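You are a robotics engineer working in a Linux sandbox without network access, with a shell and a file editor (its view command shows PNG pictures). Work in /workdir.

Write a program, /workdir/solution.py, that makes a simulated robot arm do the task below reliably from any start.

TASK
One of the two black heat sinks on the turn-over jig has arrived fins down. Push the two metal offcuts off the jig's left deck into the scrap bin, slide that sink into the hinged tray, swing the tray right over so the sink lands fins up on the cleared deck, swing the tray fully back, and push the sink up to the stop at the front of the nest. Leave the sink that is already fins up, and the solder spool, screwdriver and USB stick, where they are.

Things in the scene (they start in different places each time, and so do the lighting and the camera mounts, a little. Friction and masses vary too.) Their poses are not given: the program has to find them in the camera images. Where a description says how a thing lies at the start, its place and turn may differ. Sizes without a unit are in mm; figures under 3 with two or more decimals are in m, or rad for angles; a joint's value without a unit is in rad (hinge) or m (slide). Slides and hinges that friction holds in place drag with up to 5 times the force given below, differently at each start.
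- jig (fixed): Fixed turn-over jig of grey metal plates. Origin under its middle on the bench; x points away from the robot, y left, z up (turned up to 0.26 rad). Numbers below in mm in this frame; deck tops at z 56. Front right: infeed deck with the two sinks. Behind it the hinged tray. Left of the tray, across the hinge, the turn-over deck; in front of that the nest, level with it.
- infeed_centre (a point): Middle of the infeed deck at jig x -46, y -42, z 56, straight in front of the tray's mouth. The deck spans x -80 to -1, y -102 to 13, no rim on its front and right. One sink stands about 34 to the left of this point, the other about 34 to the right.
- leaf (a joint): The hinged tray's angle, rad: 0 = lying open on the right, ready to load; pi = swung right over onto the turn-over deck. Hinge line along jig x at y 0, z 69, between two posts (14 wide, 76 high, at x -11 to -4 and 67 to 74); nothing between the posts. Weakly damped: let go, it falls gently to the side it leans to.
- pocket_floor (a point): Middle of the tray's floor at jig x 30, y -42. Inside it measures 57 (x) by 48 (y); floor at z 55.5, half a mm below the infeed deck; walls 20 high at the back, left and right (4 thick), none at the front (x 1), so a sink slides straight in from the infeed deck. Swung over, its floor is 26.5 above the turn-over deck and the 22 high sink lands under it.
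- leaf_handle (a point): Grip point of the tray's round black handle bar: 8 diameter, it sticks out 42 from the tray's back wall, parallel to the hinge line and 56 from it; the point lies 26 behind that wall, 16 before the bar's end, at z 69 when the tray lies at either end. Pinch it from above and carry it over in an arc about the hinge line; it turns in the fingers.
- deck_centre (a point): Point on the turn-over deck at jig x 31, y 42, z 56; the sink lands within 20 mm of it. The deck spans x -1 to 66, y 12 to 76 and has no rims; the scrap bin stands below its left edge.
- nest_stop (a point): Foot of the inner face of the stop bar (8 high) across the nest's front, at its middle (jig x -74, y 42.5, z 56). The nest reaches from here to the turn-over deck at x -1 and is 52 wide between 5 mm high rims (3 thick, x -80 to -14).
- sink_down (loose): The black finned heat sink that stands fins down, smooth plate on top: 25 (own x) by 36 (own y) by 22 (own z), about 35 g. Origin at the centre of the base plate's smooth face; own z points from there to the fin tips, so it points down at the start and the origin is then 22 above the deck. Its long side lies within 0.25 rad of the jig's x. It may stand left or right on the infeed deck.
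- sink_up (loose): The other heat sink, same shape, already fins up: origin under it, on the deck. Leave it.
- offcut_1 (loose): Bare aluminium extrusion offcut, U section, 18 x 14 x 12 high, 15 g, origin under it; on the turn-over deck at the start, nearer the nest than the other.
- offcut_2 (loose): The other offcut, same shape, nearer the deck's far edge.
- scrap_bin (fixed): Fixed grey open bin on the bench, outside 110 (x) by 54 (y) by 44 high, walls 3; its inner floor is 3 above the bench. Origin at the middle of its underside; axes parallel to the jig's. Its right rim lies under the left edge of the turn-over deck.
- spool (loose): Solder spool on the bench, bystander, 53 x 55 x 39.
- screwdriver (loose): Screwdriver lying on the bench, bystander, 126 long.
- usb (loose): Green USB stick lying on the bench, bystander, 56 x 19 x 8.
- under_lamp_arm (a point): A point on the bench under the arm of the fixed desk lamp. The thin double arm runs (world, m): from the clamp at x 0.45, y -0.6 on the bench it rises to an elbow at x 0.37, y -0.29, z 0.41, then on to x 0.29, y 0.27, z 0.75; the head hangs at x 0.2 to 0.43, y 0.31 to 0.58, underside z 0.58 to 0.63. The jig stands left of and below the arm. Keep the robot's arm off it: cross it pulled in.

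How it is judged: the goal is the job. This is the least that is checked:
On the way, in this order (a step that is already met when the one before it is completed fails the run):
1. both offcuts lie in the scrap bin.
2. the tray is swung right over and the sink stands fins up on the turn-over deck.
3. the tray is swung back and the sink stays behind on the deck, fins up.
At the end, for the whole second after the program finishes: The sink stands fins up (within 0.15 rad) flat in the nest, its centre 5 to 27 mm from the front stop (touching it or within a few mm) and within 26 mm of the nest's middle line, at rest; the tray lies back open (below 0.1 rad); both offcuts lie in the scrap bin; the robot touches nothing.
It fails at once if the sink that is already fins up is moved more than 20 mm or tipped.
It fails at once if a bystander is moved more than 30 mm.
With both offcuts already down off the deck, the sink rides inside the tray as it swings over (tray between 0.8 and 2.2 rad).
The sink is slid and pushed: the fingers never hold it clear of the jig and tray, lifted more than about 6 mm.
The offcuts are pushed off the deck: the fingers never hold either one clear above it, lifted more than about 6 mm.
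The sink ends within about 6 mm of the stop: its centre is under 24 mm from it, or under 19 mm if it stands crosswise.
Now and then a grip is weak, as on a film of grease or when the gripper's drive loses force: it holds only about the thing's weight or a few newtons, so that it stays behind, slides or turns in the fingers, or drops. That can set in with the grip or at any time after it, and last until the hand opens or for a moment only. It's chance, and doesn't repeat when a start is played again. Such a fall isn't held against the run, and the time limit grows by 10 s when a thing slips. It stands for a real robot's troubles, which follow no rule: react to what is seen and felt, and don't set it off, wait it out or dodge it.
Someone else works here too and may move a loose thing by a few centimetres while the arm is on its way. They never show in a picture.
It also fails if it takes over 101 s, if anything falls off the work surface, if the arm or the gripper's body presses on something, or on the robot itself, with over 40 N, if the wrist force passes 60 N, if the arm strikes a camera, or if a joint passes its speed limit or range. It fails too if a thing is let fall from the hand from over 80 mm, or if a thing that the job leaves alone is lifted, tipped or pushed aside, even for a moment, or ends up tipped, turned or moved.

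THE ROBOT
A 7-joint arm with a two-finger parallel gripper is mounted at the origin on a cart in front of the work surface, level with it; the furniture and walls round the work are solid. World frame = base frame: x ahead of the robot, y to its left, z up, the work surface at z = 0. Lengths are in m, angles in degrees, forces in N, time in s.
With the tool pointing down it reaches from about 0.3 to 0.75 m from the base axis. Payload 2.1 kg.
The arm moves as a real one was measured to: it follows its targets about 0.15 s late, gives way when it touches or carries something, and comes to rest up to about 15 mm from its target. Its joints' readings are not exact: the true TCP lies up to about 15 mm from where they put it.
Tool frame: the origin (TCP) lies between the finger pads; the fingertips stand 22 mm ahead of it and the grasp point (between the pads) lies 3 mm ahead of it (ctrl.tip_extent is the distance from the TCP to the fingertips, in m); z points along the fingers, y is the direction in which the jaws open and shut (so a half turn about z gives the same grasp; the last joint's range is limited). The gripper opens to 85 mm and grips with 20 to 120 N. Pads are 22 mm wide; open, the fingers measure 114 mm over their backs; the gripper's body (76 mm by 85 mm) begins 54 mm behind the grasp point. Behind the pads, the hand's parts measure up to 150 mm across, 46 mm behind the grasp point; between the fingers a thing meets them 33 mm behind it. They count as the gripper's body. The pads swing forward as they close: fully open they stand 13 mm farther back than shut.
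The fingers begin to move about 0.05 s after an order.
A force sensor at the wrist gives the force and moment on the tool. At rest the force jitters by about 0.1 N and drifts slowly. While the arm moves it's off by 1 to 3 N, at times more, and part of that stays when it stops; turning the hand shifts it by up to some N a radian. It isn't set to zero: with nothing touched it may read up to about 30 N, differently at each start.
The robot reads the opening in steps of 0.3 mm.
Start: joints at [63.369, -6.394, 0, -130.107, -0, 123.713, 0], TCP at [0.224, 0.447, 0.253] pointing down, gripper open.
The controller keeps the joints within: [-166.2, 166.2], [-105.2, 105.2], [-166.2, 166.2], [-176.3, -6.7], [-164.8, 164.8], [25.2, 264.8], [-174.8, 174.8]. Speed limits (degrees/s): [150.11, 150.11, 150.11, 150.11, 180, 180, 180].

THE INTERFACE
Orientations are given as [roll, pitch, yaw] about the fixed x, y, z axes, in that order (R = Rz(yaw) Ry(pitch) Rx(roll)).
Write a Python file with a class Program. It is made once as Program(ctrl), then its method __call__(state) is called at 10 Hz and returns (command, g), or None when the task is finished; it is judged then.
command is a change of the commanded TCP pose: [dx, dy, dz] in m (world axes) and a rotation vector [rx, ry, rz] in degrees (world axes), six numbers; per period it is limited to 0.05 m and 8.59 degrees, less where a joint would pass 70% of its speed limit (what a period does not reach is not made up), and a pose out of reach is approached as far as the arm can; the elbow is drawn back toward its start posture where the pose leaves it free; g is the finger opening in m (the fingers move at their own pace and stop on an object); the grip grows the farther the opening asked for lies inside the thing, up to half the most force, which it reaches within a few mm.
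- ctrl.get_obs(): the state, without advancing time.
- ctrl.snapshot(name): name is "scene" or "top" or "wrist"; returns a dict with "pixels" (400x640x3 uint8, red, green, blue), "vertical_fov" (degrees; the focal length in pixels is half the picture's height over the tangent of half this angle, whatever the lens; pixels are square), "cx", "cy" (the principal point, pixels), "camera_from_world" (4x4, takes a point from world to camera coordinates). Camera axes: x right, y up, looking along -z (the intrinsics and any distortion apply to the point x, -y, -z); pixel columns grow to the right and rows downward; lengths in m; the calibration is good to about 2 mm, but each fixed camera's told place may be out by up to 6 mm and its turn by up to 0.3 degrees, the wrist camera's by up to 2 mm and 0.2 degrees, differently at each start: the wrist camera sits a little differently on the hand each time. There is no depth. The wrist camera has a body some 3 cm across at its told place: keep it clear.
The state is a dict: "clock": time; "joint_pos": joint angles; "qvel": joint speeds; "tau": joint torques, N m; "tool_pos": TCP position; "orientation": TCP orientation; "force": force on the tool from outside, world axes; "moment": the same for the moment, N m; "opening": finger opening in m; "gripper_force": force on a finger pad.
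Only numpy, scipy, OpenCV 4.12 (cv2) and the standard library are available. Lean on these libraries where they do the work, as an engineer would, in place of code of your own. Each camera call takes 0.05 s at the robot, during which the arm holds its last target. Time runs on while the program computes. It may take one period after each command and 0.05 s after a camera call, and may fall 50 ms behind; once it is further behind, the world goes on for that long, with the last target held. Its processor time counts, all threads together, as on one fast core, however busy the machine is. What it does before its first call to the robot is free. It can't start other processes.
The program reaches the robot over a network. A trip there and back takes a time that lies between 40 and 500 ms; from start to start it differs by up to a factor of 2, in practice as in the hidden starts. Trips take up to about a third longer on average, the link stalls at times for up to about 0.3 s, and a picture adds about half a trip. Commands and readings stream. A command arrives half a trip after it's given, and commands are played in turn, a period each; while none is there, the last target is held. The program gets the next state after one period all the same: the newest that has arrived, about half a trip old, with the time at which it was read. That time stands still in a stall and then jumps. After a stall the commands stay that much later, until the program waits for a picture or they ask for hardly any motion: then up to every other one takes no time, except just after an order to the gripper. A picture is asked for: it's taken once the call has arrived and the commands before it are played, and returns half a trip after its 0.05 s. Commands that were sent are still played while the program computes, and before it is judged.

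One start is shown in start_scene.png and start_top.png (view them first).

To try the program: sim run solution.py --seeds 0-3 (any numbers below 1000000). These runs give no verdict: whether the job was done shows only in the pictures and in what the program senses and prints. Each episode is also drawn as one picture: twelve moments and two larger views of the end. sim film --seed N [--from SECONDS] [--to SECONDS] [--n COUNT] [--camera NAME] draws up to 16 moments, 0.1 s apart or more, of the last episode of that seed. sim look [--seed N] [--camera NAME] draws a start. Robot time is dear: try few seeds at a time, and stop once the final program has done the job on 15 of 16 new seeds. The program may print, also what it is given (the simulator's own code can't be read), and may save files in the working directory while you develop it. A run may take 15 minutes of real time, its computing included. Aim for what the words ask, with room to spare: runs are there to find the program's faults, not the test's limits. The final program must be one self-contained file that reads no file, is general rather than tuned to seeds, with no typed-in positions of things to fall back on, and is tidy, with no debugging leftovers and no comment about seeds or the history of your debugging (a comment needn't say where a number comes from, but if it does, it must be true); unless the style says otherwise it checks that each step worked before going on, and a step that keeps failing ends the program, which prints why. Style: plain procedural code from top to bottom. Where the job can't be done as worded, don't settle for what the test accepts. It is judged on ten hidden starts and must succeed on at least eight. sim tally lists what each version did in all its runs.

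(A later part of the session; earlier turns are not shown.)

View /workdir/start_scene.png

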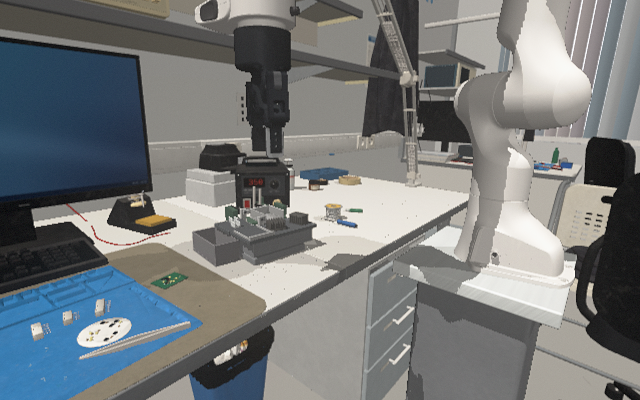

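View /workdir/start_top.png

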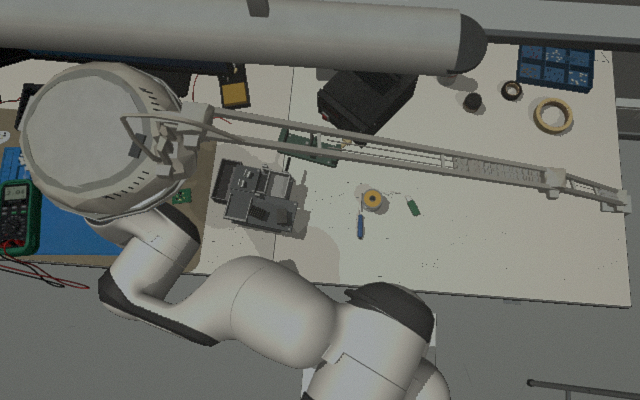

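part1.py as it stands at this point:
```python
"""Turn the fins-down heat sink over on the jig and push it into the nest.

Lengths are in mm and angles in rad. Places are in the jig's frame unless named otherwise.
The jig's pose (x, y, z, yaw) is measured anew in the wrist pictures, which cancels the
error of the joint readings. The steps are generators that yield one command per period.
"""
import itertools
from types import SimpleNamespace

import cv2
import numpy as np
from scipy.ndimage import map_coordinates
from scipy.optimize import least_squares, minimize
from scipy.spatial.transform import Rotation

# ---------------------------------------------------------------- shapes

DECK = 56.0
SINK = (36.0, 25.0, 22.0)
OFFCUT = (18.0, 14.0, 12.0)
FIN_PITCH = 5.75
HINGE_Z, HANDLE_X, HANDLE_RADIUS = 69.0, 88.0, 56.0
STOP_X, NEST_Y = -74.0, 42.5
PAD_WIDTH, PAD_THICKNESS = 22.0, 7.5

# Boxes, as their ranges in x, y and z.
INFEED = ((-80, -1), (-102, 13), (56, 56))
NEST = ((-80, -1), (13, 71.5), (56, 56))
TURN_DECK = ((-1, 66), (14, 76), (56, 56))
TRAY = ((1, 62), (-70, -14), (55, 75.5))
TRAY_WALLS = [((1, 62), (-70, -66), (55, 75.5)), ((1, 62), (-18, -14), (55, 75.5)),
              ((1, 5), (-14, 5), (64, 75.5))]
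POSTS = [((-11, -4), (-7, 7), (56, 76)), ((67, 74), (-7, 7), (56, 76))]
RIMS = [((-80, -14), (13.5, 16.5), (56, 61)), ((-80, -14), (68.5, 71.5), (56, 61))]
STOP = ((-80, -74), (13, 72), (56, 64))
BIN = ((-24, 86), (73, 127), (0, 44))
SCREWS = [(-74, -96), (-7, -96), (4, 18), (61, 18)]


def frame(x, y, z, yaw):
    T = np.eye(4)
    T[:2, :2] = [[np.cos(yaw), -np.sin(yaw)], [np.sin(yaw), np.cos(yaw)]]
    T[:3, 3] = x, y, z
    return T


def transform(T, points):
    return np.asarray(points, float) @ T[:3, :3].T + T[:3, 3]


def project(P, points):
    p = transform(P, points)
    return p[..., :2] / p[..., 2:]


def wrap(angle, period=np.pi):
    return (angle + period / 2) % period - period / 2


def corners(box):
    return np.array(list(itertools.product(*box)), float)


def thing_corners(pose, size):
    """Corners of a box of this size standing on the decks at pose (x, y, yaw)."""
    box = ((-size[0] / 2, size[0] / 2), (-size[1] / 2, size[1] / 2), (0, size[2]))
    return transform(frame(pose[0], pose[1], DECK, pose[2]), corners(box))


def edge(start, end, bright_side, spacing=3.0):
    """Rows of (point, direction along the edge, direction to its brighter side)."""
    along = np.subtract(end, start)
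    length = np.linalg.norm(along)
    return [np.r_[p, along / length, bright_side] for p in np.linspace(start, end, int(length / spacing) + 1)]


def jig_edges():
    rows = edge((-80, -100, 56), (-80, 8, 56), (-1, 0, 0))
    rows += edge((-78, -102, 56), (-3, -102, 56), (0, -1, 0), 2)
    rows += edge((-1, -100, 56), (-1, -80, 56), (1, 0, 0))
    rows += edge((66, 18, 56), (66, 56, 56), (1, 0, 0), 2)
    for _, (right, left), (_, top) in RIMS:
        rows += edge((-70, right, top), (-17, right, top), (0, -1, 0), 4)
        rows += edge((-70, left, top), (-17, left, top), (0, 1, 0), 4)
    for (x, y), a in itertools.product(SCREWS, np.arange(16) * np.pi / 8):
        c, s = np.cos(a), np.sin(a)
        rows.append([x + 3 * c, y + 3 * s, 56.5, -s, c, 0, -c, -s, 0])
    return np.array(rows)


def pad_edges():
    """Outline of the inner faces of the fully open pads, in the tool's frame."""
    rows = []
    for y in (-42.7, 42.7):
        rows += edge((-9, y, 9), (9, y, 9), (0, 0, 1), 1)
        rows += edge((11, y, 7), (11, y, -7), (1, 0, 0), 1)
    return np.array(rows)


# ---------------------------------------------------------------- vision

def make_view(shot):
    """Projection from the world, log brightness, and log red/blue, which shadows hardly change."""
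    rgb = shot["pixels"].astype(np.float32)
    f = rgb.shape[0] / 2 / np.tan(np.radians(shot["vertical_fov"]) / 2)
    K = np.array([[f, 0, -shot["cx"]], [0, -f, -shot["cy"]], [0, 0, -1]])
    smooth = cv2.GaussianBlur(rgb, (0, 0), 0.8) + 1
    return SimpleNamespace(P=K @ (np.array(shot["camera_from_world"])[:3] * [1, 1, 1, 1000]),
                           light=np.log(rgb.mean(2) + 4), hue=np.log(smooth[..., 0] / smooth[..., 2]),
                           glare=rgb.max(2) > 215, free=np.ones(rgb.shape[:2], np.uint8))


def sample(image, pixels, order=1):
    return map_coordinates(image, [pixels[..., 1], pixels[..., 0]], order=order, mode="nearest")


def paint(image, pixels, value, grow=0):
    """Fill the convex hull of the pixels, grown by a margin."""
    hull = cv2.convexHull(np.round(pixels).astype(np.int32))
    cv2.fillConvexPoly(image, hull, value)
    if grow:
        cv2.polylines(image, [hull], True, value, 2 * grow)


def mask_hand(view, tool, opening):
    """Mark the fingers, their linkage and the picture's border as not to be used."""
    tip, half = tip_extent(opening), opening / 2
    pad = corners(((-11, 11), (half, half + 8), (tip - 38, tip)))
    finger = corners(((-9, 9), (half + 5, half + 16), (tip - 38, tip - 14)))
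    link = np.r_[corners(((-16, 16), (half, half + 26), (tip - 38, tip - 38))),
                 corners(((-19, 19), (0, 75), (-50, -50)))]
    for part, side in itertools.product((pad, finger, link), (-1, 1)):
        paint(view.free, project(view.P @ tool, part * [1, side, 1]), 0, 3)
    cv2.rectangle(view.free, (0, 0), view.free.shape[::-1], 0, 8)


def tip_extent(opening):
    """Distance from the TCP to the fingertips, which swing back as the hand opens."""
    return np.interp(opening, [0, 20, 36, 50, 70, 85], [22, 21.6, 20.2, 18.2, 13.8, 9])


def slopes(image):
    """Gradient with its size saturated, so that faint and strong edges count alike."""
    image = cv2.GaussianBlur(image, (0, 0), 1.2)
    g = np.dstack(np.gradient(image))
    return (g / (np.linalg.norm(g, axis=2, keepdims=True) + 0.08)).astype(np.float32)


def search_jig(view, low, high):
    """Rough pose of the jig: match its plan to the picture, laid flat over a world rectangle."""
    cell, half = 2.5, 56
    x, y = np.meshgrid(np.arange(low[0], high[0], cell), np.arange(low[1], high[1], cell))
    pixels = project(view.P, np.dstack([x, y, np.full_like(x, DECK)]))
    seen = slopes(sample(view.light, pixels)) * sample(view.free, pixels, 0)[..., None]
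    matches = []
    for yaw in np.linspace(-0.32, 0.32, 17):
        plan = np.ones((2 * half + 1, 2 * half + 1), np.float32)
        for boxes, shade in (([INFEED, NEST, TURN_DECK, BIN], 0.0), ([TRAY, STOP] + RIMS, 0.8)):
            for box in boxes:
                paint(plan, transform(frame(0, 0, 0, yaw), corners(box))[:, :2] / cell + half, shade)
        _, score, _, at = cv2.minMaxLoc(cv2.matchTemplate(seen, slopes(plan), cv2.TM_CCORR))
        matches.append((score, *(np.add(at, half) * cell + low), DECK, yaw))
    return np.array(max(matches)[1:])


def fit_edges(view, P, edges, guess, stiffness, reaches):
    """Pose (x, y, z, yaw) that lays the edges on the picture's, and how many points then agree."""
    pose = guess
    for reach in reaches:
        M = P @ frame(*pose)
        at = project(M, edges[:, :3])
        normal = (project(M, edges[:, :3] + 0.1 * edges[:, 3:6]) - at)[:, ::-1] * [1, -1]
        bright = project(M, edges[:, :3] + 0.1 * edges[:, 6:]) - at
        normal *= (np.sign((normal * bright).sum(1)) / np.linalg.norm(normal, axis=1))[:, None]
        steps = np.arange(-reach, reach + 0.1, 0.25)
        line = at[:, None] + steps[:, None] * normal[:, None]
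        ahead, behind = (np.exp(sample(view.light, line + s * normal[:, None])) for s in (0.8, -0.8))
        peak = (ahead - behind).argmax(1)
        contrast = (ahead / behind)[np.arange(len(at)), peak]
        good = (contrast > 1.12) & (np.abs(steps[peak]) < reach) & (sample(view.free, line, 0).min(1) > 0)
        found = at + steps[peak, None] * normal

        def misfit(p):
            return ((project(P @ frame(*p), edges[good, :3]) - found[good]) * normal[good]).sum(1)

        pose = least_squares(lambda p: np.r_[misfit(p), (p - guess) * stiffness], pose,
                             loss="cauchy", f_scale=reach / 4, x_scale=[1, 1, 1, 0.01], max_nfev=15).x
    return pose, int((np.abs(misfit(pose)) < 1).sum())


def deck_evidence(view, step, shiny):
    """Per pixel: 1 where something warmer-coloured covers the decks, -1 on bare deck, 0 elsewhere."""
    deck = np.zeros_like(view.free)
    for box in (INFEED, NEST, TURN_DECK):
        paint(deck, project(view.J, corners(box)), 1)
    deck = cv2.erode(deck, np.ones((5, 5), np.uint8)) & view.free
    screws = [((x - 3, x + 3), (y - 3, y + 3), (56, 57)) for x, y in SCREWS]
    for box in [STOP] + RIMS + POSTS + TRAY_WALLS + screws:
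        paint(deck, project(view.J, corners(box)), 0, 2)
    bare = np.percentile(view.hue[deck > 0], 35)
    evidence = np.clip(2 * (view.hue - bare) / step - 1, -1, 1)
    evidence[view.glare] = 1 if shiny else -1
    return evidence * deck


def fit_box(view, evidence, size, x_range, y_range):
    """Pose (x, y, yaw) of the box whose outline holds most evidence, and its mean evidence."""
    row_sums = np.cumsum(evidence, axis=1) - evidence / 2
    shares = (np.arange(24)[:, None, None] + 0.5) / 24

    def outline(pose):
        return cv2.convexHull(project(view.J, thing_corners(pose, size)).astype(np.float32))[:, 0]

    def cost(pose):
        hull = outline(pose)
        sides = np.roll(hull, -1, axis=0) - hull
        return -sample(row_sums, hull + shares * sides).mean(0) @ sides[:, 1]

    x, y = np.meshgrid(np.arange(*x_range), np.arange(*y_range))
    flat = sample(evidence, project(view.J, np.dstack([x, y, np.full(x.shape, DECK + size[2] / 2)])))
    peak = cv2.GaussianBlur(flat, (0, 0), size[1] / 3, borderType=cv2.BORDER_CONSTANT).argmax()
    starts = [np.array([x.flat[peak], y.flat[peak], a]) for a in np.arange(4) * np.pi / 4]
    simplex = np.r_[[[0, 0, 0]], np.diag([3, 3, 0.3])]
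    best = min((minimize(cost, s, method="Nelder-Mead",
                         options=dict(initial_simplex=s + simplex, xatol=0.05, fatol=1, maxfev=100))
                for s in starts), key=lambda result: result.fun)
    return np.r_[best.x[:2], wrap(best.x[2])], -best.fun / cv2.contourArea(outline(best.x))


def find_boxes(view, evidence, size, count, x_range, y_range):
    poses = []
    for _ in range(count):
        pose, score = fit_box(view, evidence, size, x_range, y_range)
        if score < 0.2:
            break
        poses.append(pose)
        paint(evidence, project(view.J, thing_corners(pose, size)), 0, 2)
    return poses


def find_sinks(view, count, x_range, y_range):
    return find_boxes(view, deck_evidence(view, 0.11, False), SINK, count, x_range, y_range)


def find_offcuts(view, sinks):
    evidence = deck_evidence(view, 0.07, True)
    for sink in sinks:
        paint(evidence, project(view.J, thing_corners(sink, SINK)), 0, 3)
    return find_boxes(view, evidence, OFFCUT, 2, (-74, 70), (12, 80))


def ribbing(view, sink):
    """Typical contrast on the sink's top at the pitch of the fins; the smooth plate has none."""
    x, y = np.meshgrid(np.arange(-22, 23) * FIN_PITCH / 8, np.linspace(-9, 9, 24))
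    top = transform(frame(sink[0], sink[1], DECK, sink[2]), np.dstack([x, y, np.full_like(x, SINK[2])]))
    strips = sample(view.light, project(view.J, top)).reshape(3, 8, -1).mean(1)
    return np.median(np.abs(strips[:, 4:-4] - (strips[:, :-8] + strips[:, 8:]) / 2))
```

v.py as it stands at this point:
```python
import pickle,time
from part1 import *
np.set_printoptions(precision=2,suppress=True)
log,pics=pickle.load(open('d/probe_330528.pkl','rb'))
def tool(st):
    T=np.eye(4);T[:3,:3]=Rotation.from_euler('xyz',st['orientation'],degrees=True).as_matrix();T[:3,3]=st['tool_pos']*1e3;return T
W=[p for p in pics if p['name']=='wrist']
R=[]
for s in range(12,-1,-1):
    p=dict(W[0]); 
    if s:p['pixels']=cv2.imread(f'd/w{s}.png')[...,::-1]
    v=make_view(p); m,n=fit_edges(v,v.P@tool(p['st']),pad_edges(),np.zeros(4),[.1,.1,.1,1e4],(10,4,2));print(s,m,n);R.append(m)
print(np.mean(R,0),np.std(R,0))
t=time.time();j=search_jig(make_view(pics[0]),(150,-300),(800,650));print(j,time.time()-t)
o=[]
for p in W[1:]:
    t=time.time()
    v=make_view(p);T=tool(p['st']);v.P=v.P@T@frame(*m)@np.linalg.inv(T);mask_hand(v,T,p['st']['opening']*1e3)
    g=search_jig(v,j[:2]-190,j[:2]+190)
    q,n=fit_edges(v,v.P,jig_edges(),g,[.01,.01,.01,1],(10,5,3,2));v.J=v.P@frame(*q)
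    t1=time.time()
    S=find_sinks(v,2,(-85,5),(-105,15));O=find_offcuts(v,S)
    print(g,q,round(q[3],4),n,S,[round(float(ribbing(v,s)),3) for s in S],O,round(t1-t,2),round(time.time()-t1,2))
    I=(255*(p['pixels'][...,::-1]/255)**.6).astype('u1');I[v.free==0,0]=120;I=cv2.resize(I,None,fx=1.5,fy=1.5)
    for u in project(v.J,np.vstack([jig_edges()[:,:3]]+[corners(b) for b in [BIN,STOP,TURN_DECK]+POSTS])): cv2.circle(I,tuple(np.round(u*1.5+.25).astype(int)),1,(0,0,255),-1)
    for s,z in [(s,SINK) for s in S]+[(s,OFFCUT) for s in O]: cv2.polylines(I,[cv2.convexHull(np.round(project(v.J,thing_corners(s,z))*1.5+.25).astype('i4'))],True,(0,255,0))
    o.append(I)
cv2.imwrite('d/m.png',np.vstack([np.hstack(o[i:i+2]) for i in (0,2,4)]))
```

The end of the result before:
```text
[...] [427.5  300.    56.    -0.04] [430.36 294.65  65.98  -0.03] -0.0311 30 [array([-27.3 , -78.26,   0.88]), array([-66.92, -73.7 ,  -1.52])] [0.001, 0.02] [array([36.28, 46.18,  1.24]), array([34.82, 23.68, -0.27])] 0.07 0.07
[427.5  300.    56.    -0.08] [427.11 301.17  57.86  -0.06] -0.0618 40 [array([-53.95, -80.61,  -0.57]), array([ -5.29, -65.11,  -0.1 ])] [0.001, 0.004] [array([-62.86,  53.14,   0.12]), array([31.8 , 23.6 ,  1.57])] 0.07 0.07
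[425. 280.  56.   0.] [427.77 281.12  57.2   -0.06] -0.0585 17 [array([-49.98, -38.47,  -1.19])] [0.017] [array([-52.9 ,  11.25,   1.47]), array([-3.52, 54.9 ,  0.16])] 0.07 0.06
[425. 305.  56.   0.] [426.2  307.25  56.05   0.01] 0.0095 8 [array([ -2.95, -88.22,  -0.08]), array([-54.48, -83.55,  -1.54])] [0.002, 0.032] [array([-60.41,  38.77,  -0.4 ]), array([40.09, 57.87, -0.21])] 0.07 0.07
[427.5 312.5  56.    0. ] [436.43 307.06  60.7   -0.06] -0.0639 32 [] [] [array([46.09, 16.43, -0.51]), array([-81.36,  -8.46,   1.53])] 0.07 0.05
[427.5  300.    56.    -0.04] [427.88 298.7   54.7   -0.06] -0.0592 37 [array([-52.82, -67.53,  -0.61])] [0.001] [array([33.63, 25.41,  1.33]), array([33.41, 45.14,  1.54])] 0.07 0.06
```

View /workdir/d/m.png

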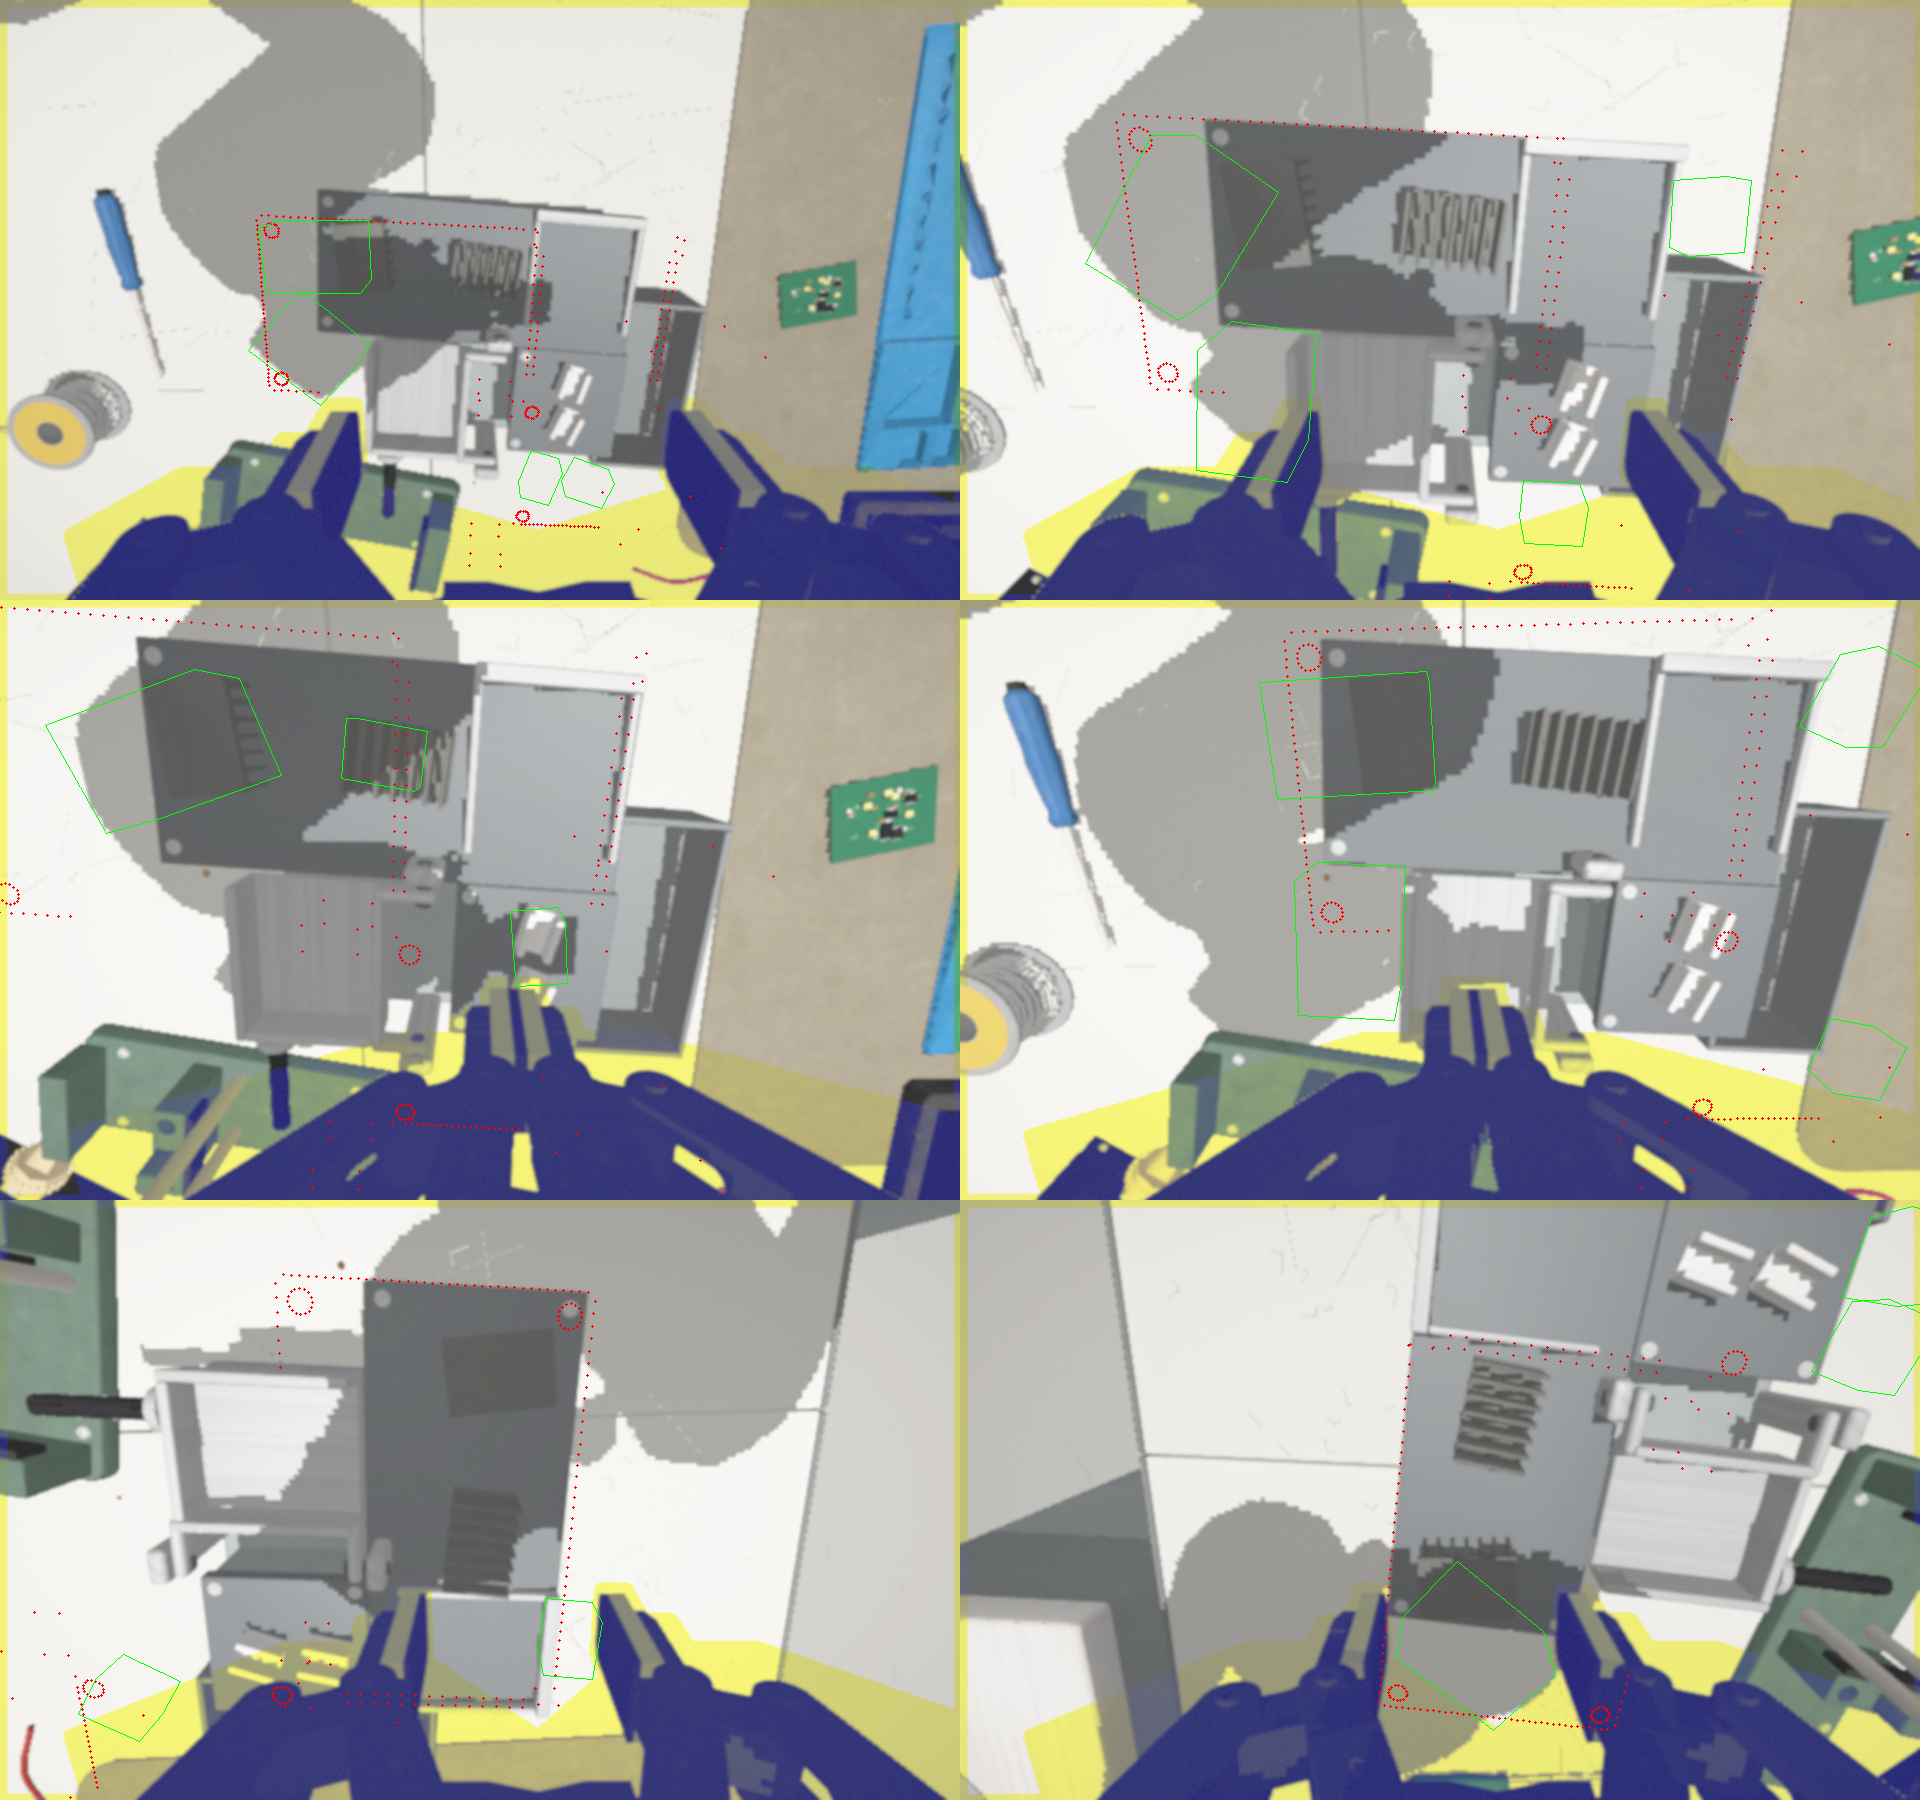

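```bash
cd /workdir; sed -i 's/\* cell + low), DECK, yaw/* cell + low), 0.0, yaw/; s/(-42.7, 42.7)/(-43.2, 43.2)/' part1.py; python3 v.py
```

View /workdir/d/m.png

```text
12 [-0.44 -0.1  -1.3   0.  ] 67
11 [ 1.86 -0.83  0.49  0.  ] 67
10 [ 1.45  0.99  1.01 -0.  ] 66
9 [ 0.35 -1.09 -0.43  0.  ] 67
8 [ 0.71  0.45 -0.64  0.  ] 67
7 [ 0.31  0.27 -0.58 -0.  ] 66
6 [ 0.25 -0.88 -1.43 -0.  ] 67
5 [-1.08 -0.73  0.71  0.  ] 67
4 [-0.04 -0.33  1.75 -0.  ] 66
3 [ 0.09 -0.34 -0.86  0.  ] 67
2 [ 1.73 -0.53  0.1   0.  ] 66
1 [ 1.05  1.09 -0.15 -0.  ] 66
0 [ 1.3  -0.91 -0.55 -0.  ] 67
[ 0.58 -0.23 -0.15  0.  ] [0.84 0.7  0.89 0.  ]
[410.   290.     0.    -0.04] 0.10614395141601562
[427.5  297.5    0.    -0.04] [429.54 295.49  -0.95  -0.08] -0.077 132 [array([-48.25,  -9.03,   1.49]), array([-49.08, -73.73,   0.15])] [0.13, 0.008] [array([42.08, 48.32, -0.35]), array([14.7 , 48.76, -0.21])] 0.07 0.06
[425.   300.     0.    -0.08] [425.32 297.48  -0.32  -0.06] -0.0628 143 [array([-48.66, -73.68,   0.12]), array([-46.27,  -8.52,   1.49])] [0.004, 0.167] [array([44.57, 47.51, -0.36]), array([17.  , 48.22, -0.24])] 0.07 0.06
[425.  282.5   0.    0. ] [426.15 285.33   9.18  -0.06] -0.0636 39 [array([-48.22, -72.36,   0.17]), array([-47.38,   5.02,   1.49])] [0.002, 0.143] [array([12.46, 57.74, -0.23]), array([53.73, 21.08,  1.15])] 0.07 0.06
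[422.5 280.    0.    0. ] [423.29 280.15   1.96  -0.06] -0.0642 53 [array([-49.64, -55.86,   0.15]), array([-49.5 , -96.03,  -0.01])] [0.005, 0.001] [array([41.79, 62.59, -0.27]), array([14.89, 63.12, -0.21])] 0.07 0.06
[427.5 312.5   0.    0. ] [426.53 301.11   3.25  -0.07] -0.0653 93 [array([-46.21, -11.2 ,   1.48]), array([-49.75, -74.32,   0.15])] [0.054, 0.004] [array([41.88, 44.64, -0.27])] 0.07 0.06
[427.5  300.     0.    -0.04] [424.08 300.72   2.33  -0.07] -0.0662 134 [array([-48.42, -80.74,   0.13]), array([-46.81,  -9.65,   1.49])] [0.004, 0.321] [array([42.4 , 45.58, -0.33]), array([15.41, 46.22, -0.19])] 0.07 0.06
```

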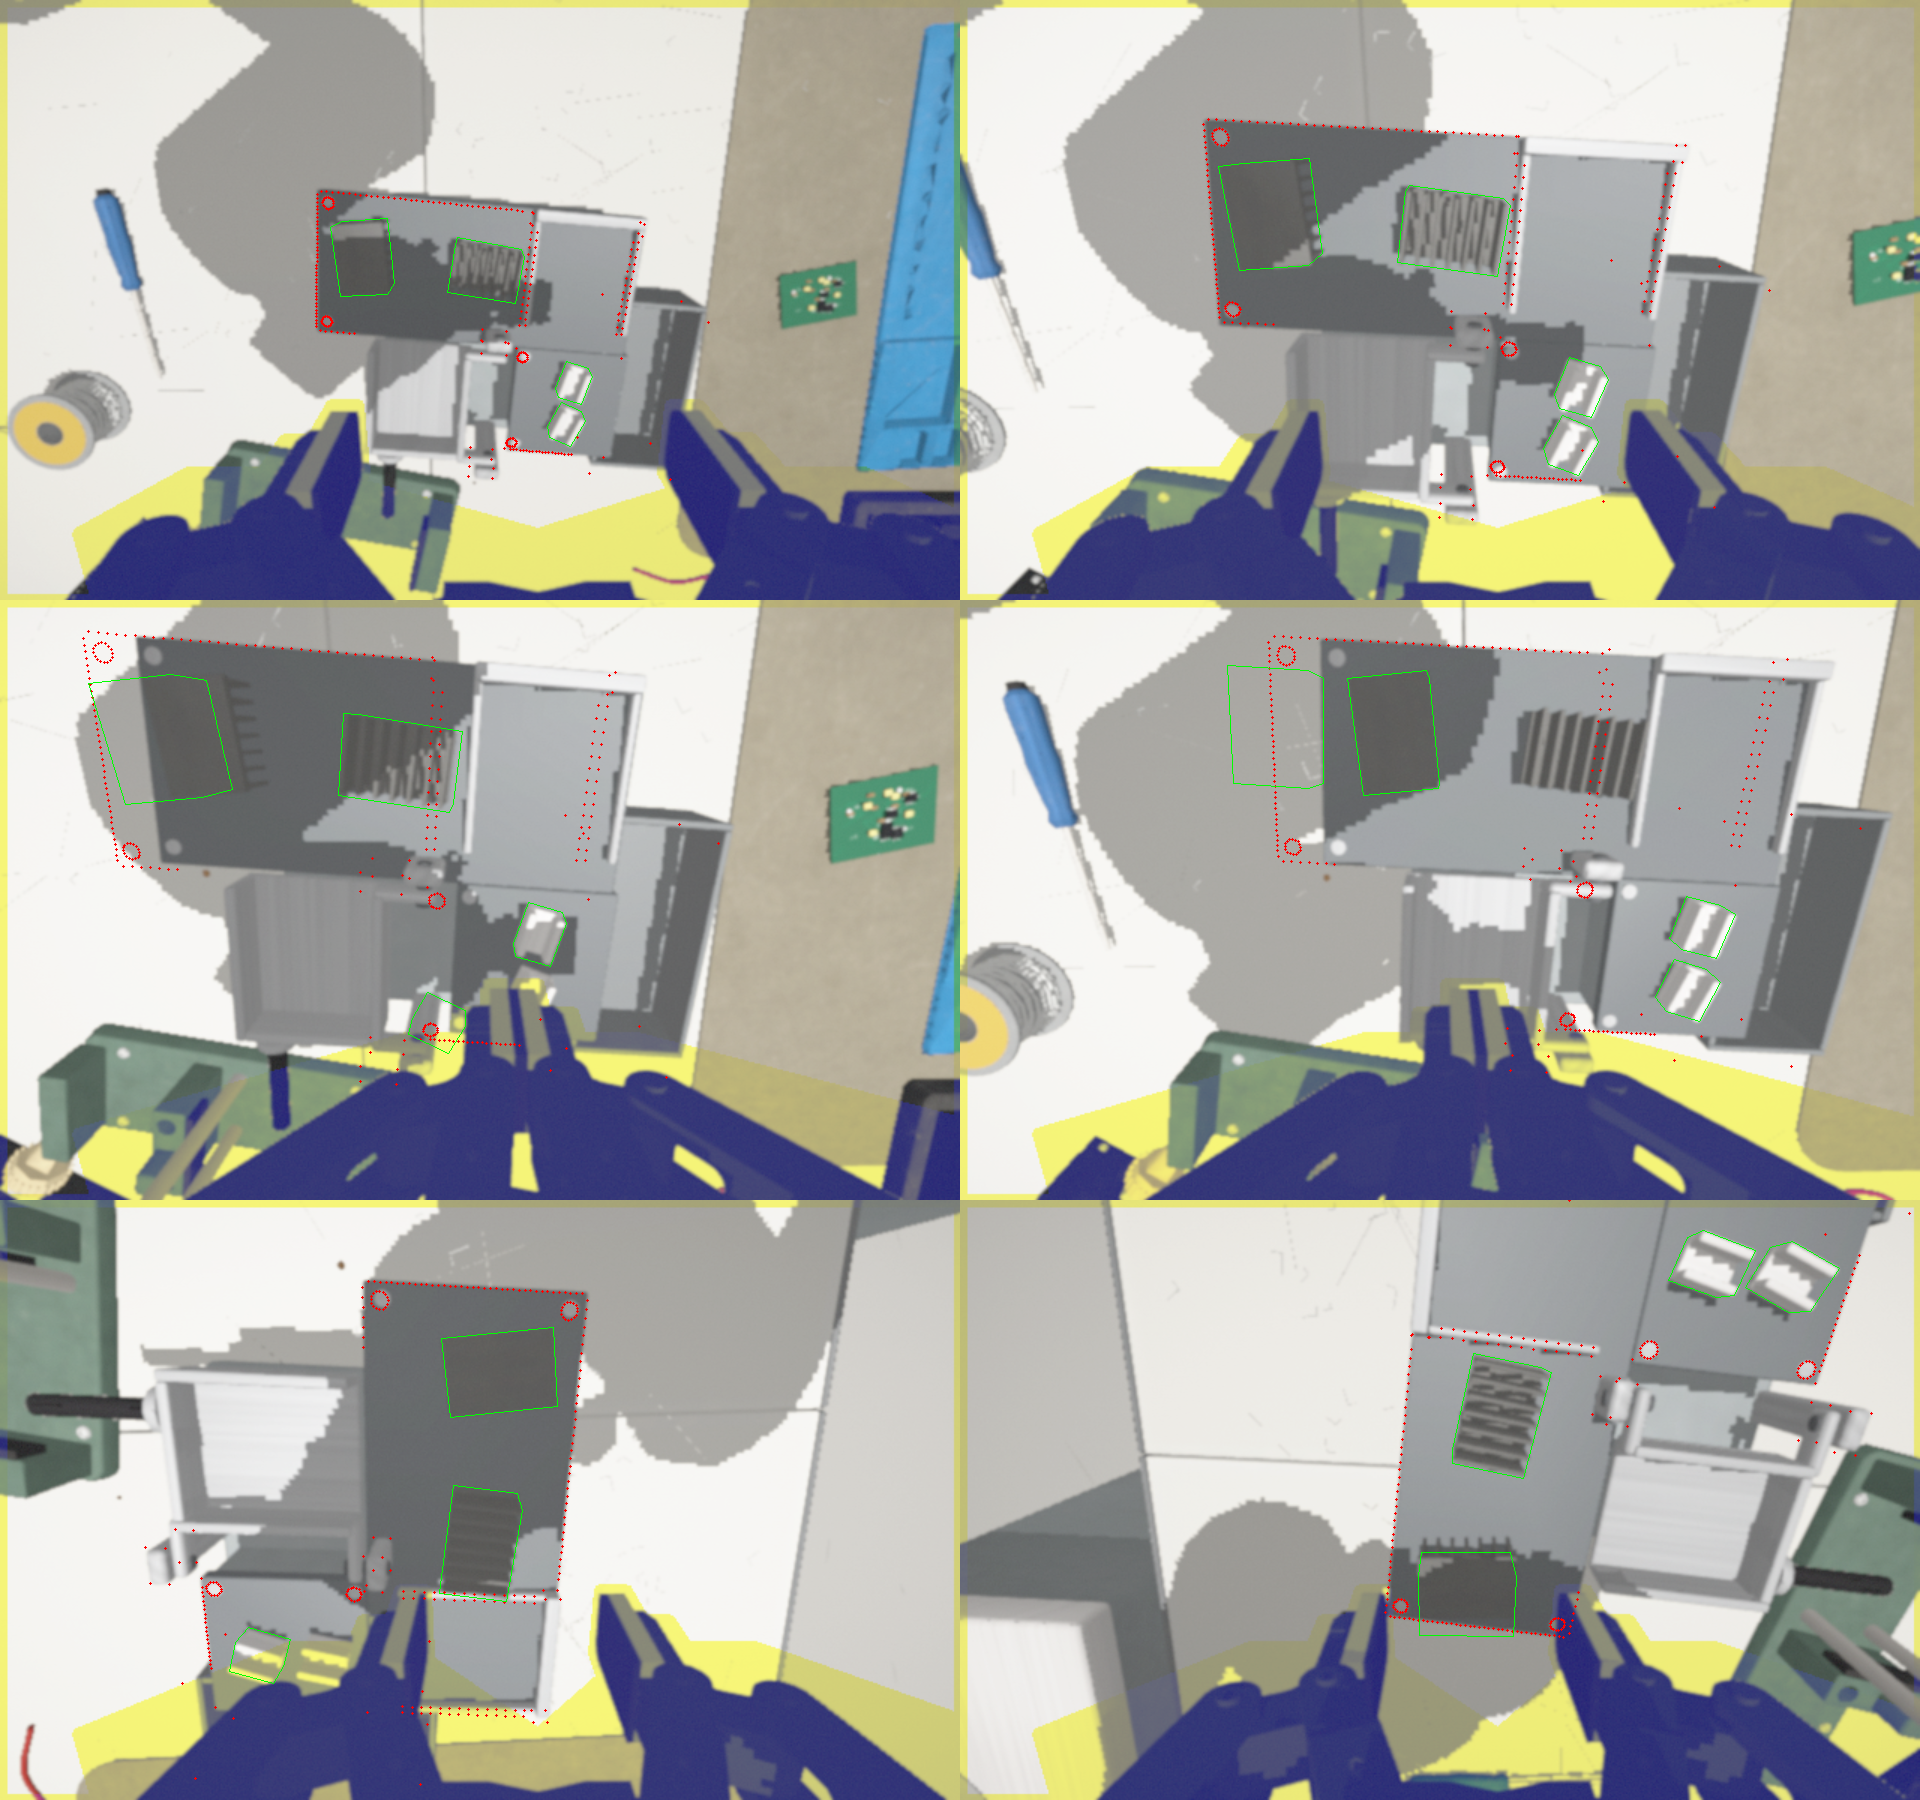

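```bash
cd /workdir; python3 - <<'E'
s=open('part1.py').read()
s=s.replace("(-17, right, top), (0, -1, 0)","(-17, right, top), (0, 1, 0)").replace("(-17, left, top), (0, 1, 0)","(-17, left, top), (0, -1, 0)")
s=s.replace("""    return evidence * deck
""","""    evidence[deck == 0] = -1
    fin_gap = cv2.getStructuringElement(cv2.MORPH_ELLIPSE, (3, 3) if shiny else (15, 15))
    return cv2.morphologyEx(cv2.medianBlur(evidence, 3), cv2.MORPH_CLOSE, fin_gap) * deck
""").replace("edge((11, y, 7), (11, y, -7)","edge((11.4, y, 7), (11.4, y, -7)")
open('part1.py','w').write(s)
s=open('v.py').read()
s=s.replace("jig_edges(),g,","jig_edges(),np.array([425,298,0,-.06]),").replace("    t1=time.time()\n","""    t1=time.time()
    X,Y=np.meshgrid(np.arange(-100,120,.33333),np.arange(-120,140,.33333))
    for z in ([56,44] if len(o)==1 else [44] if len(o)==3 else []):
        u=project(v.J,np.dstack([X,Y,X*0+z])).astype('f4');F=cv2.remap((255*(p['pixels'][...,::-1]/255)**.6).astype('u1'),u[...,0],u[...,1],1);F[::60,:,2]=255;F[:,::60,2]=255;FF.append(F)
""").replace("o=[]\n","o=[];FF=[]\n")+"cv2.imwrite('d/a.png',np.hstack(FF))\n"
open('v.py','w').write(s)
E
python3 v.py | tail -8
```

View /workdir/d/m.png

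View /workdir/d/a.png

```text
[ 0.17 -0.23 -0.11  0.  ] [0.84 0.7  0.86 0.  ]
[410.   290.     0.    -0.04] 0.11809515953063965
[427.5  297.5    0.    -0.04] [427.89 297.28   3.49  -0.07] -0.0707 185 [array([-48.26, -74.01,   0.14]), array([-47.28, -10.55,   1.48])] [0.008, 0.123] [array([42.17, 45.37, -0.35]), array([15.03, 45.95, -0.22])] 0.07 0.07
[427.5  300.     0.    -0.08] [426.   298.79   3.1   -0.07] -0.066 204 [array([-49.02, -73.93,   0.12]), array([-46.93, -10.17,   1.5 ])] [0.004, 0.171] [array([42.21, 45.27, -0.33]), array([15.09, 45.89, -0.23])] 0.07 0.11
[425.  282.5   0.    0. ] [426.93 298.28   3.56  -0.07] -0.0669 152 [array([-49.34, -74.37,   0.16]), array([-46.89,  -9.5 ,   1.49])] [0.003, 0.136] [array([14.73, 45.7 , -0.23]), array([41.5 , 45.09, -0.35])] 0.07 0.07
[425. 305.   0.   0.] [424.74 297.79   1.78  -0.06] -0.0643 195 [array([-49.62, -73.56,   0.15]), array([-46.64, -10.13,   1.5 ])] [0.004, 0.512] [array([42.19, 45.51, -0.31]), array([15.24, 46.06, -0.19])] 0.07 0.09
[427.5 312.5   0.    0. ] [426.45 300.9    3.37  -0.06] -0.0644 163 [array([-46.16,  -9.75,   1.48]), array([-49.76, -73.64,   0.15])] [0.056, 0.004] [array([41.79, 45.13, -0.26])] 0.07 0.07
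[427.5  300.     0.    -0.04] [424.06 300.63   2.66  -0.07] -0.0658 141 [array([-48.73, -78.53,   0.11]), array([-46.72,  -9.85,   1.5 ])] [0.005, 0.32] [array([42.36, 45.13, -0.34]), array([15.37, 45.87, -0.21])] 0.07 0.07
```

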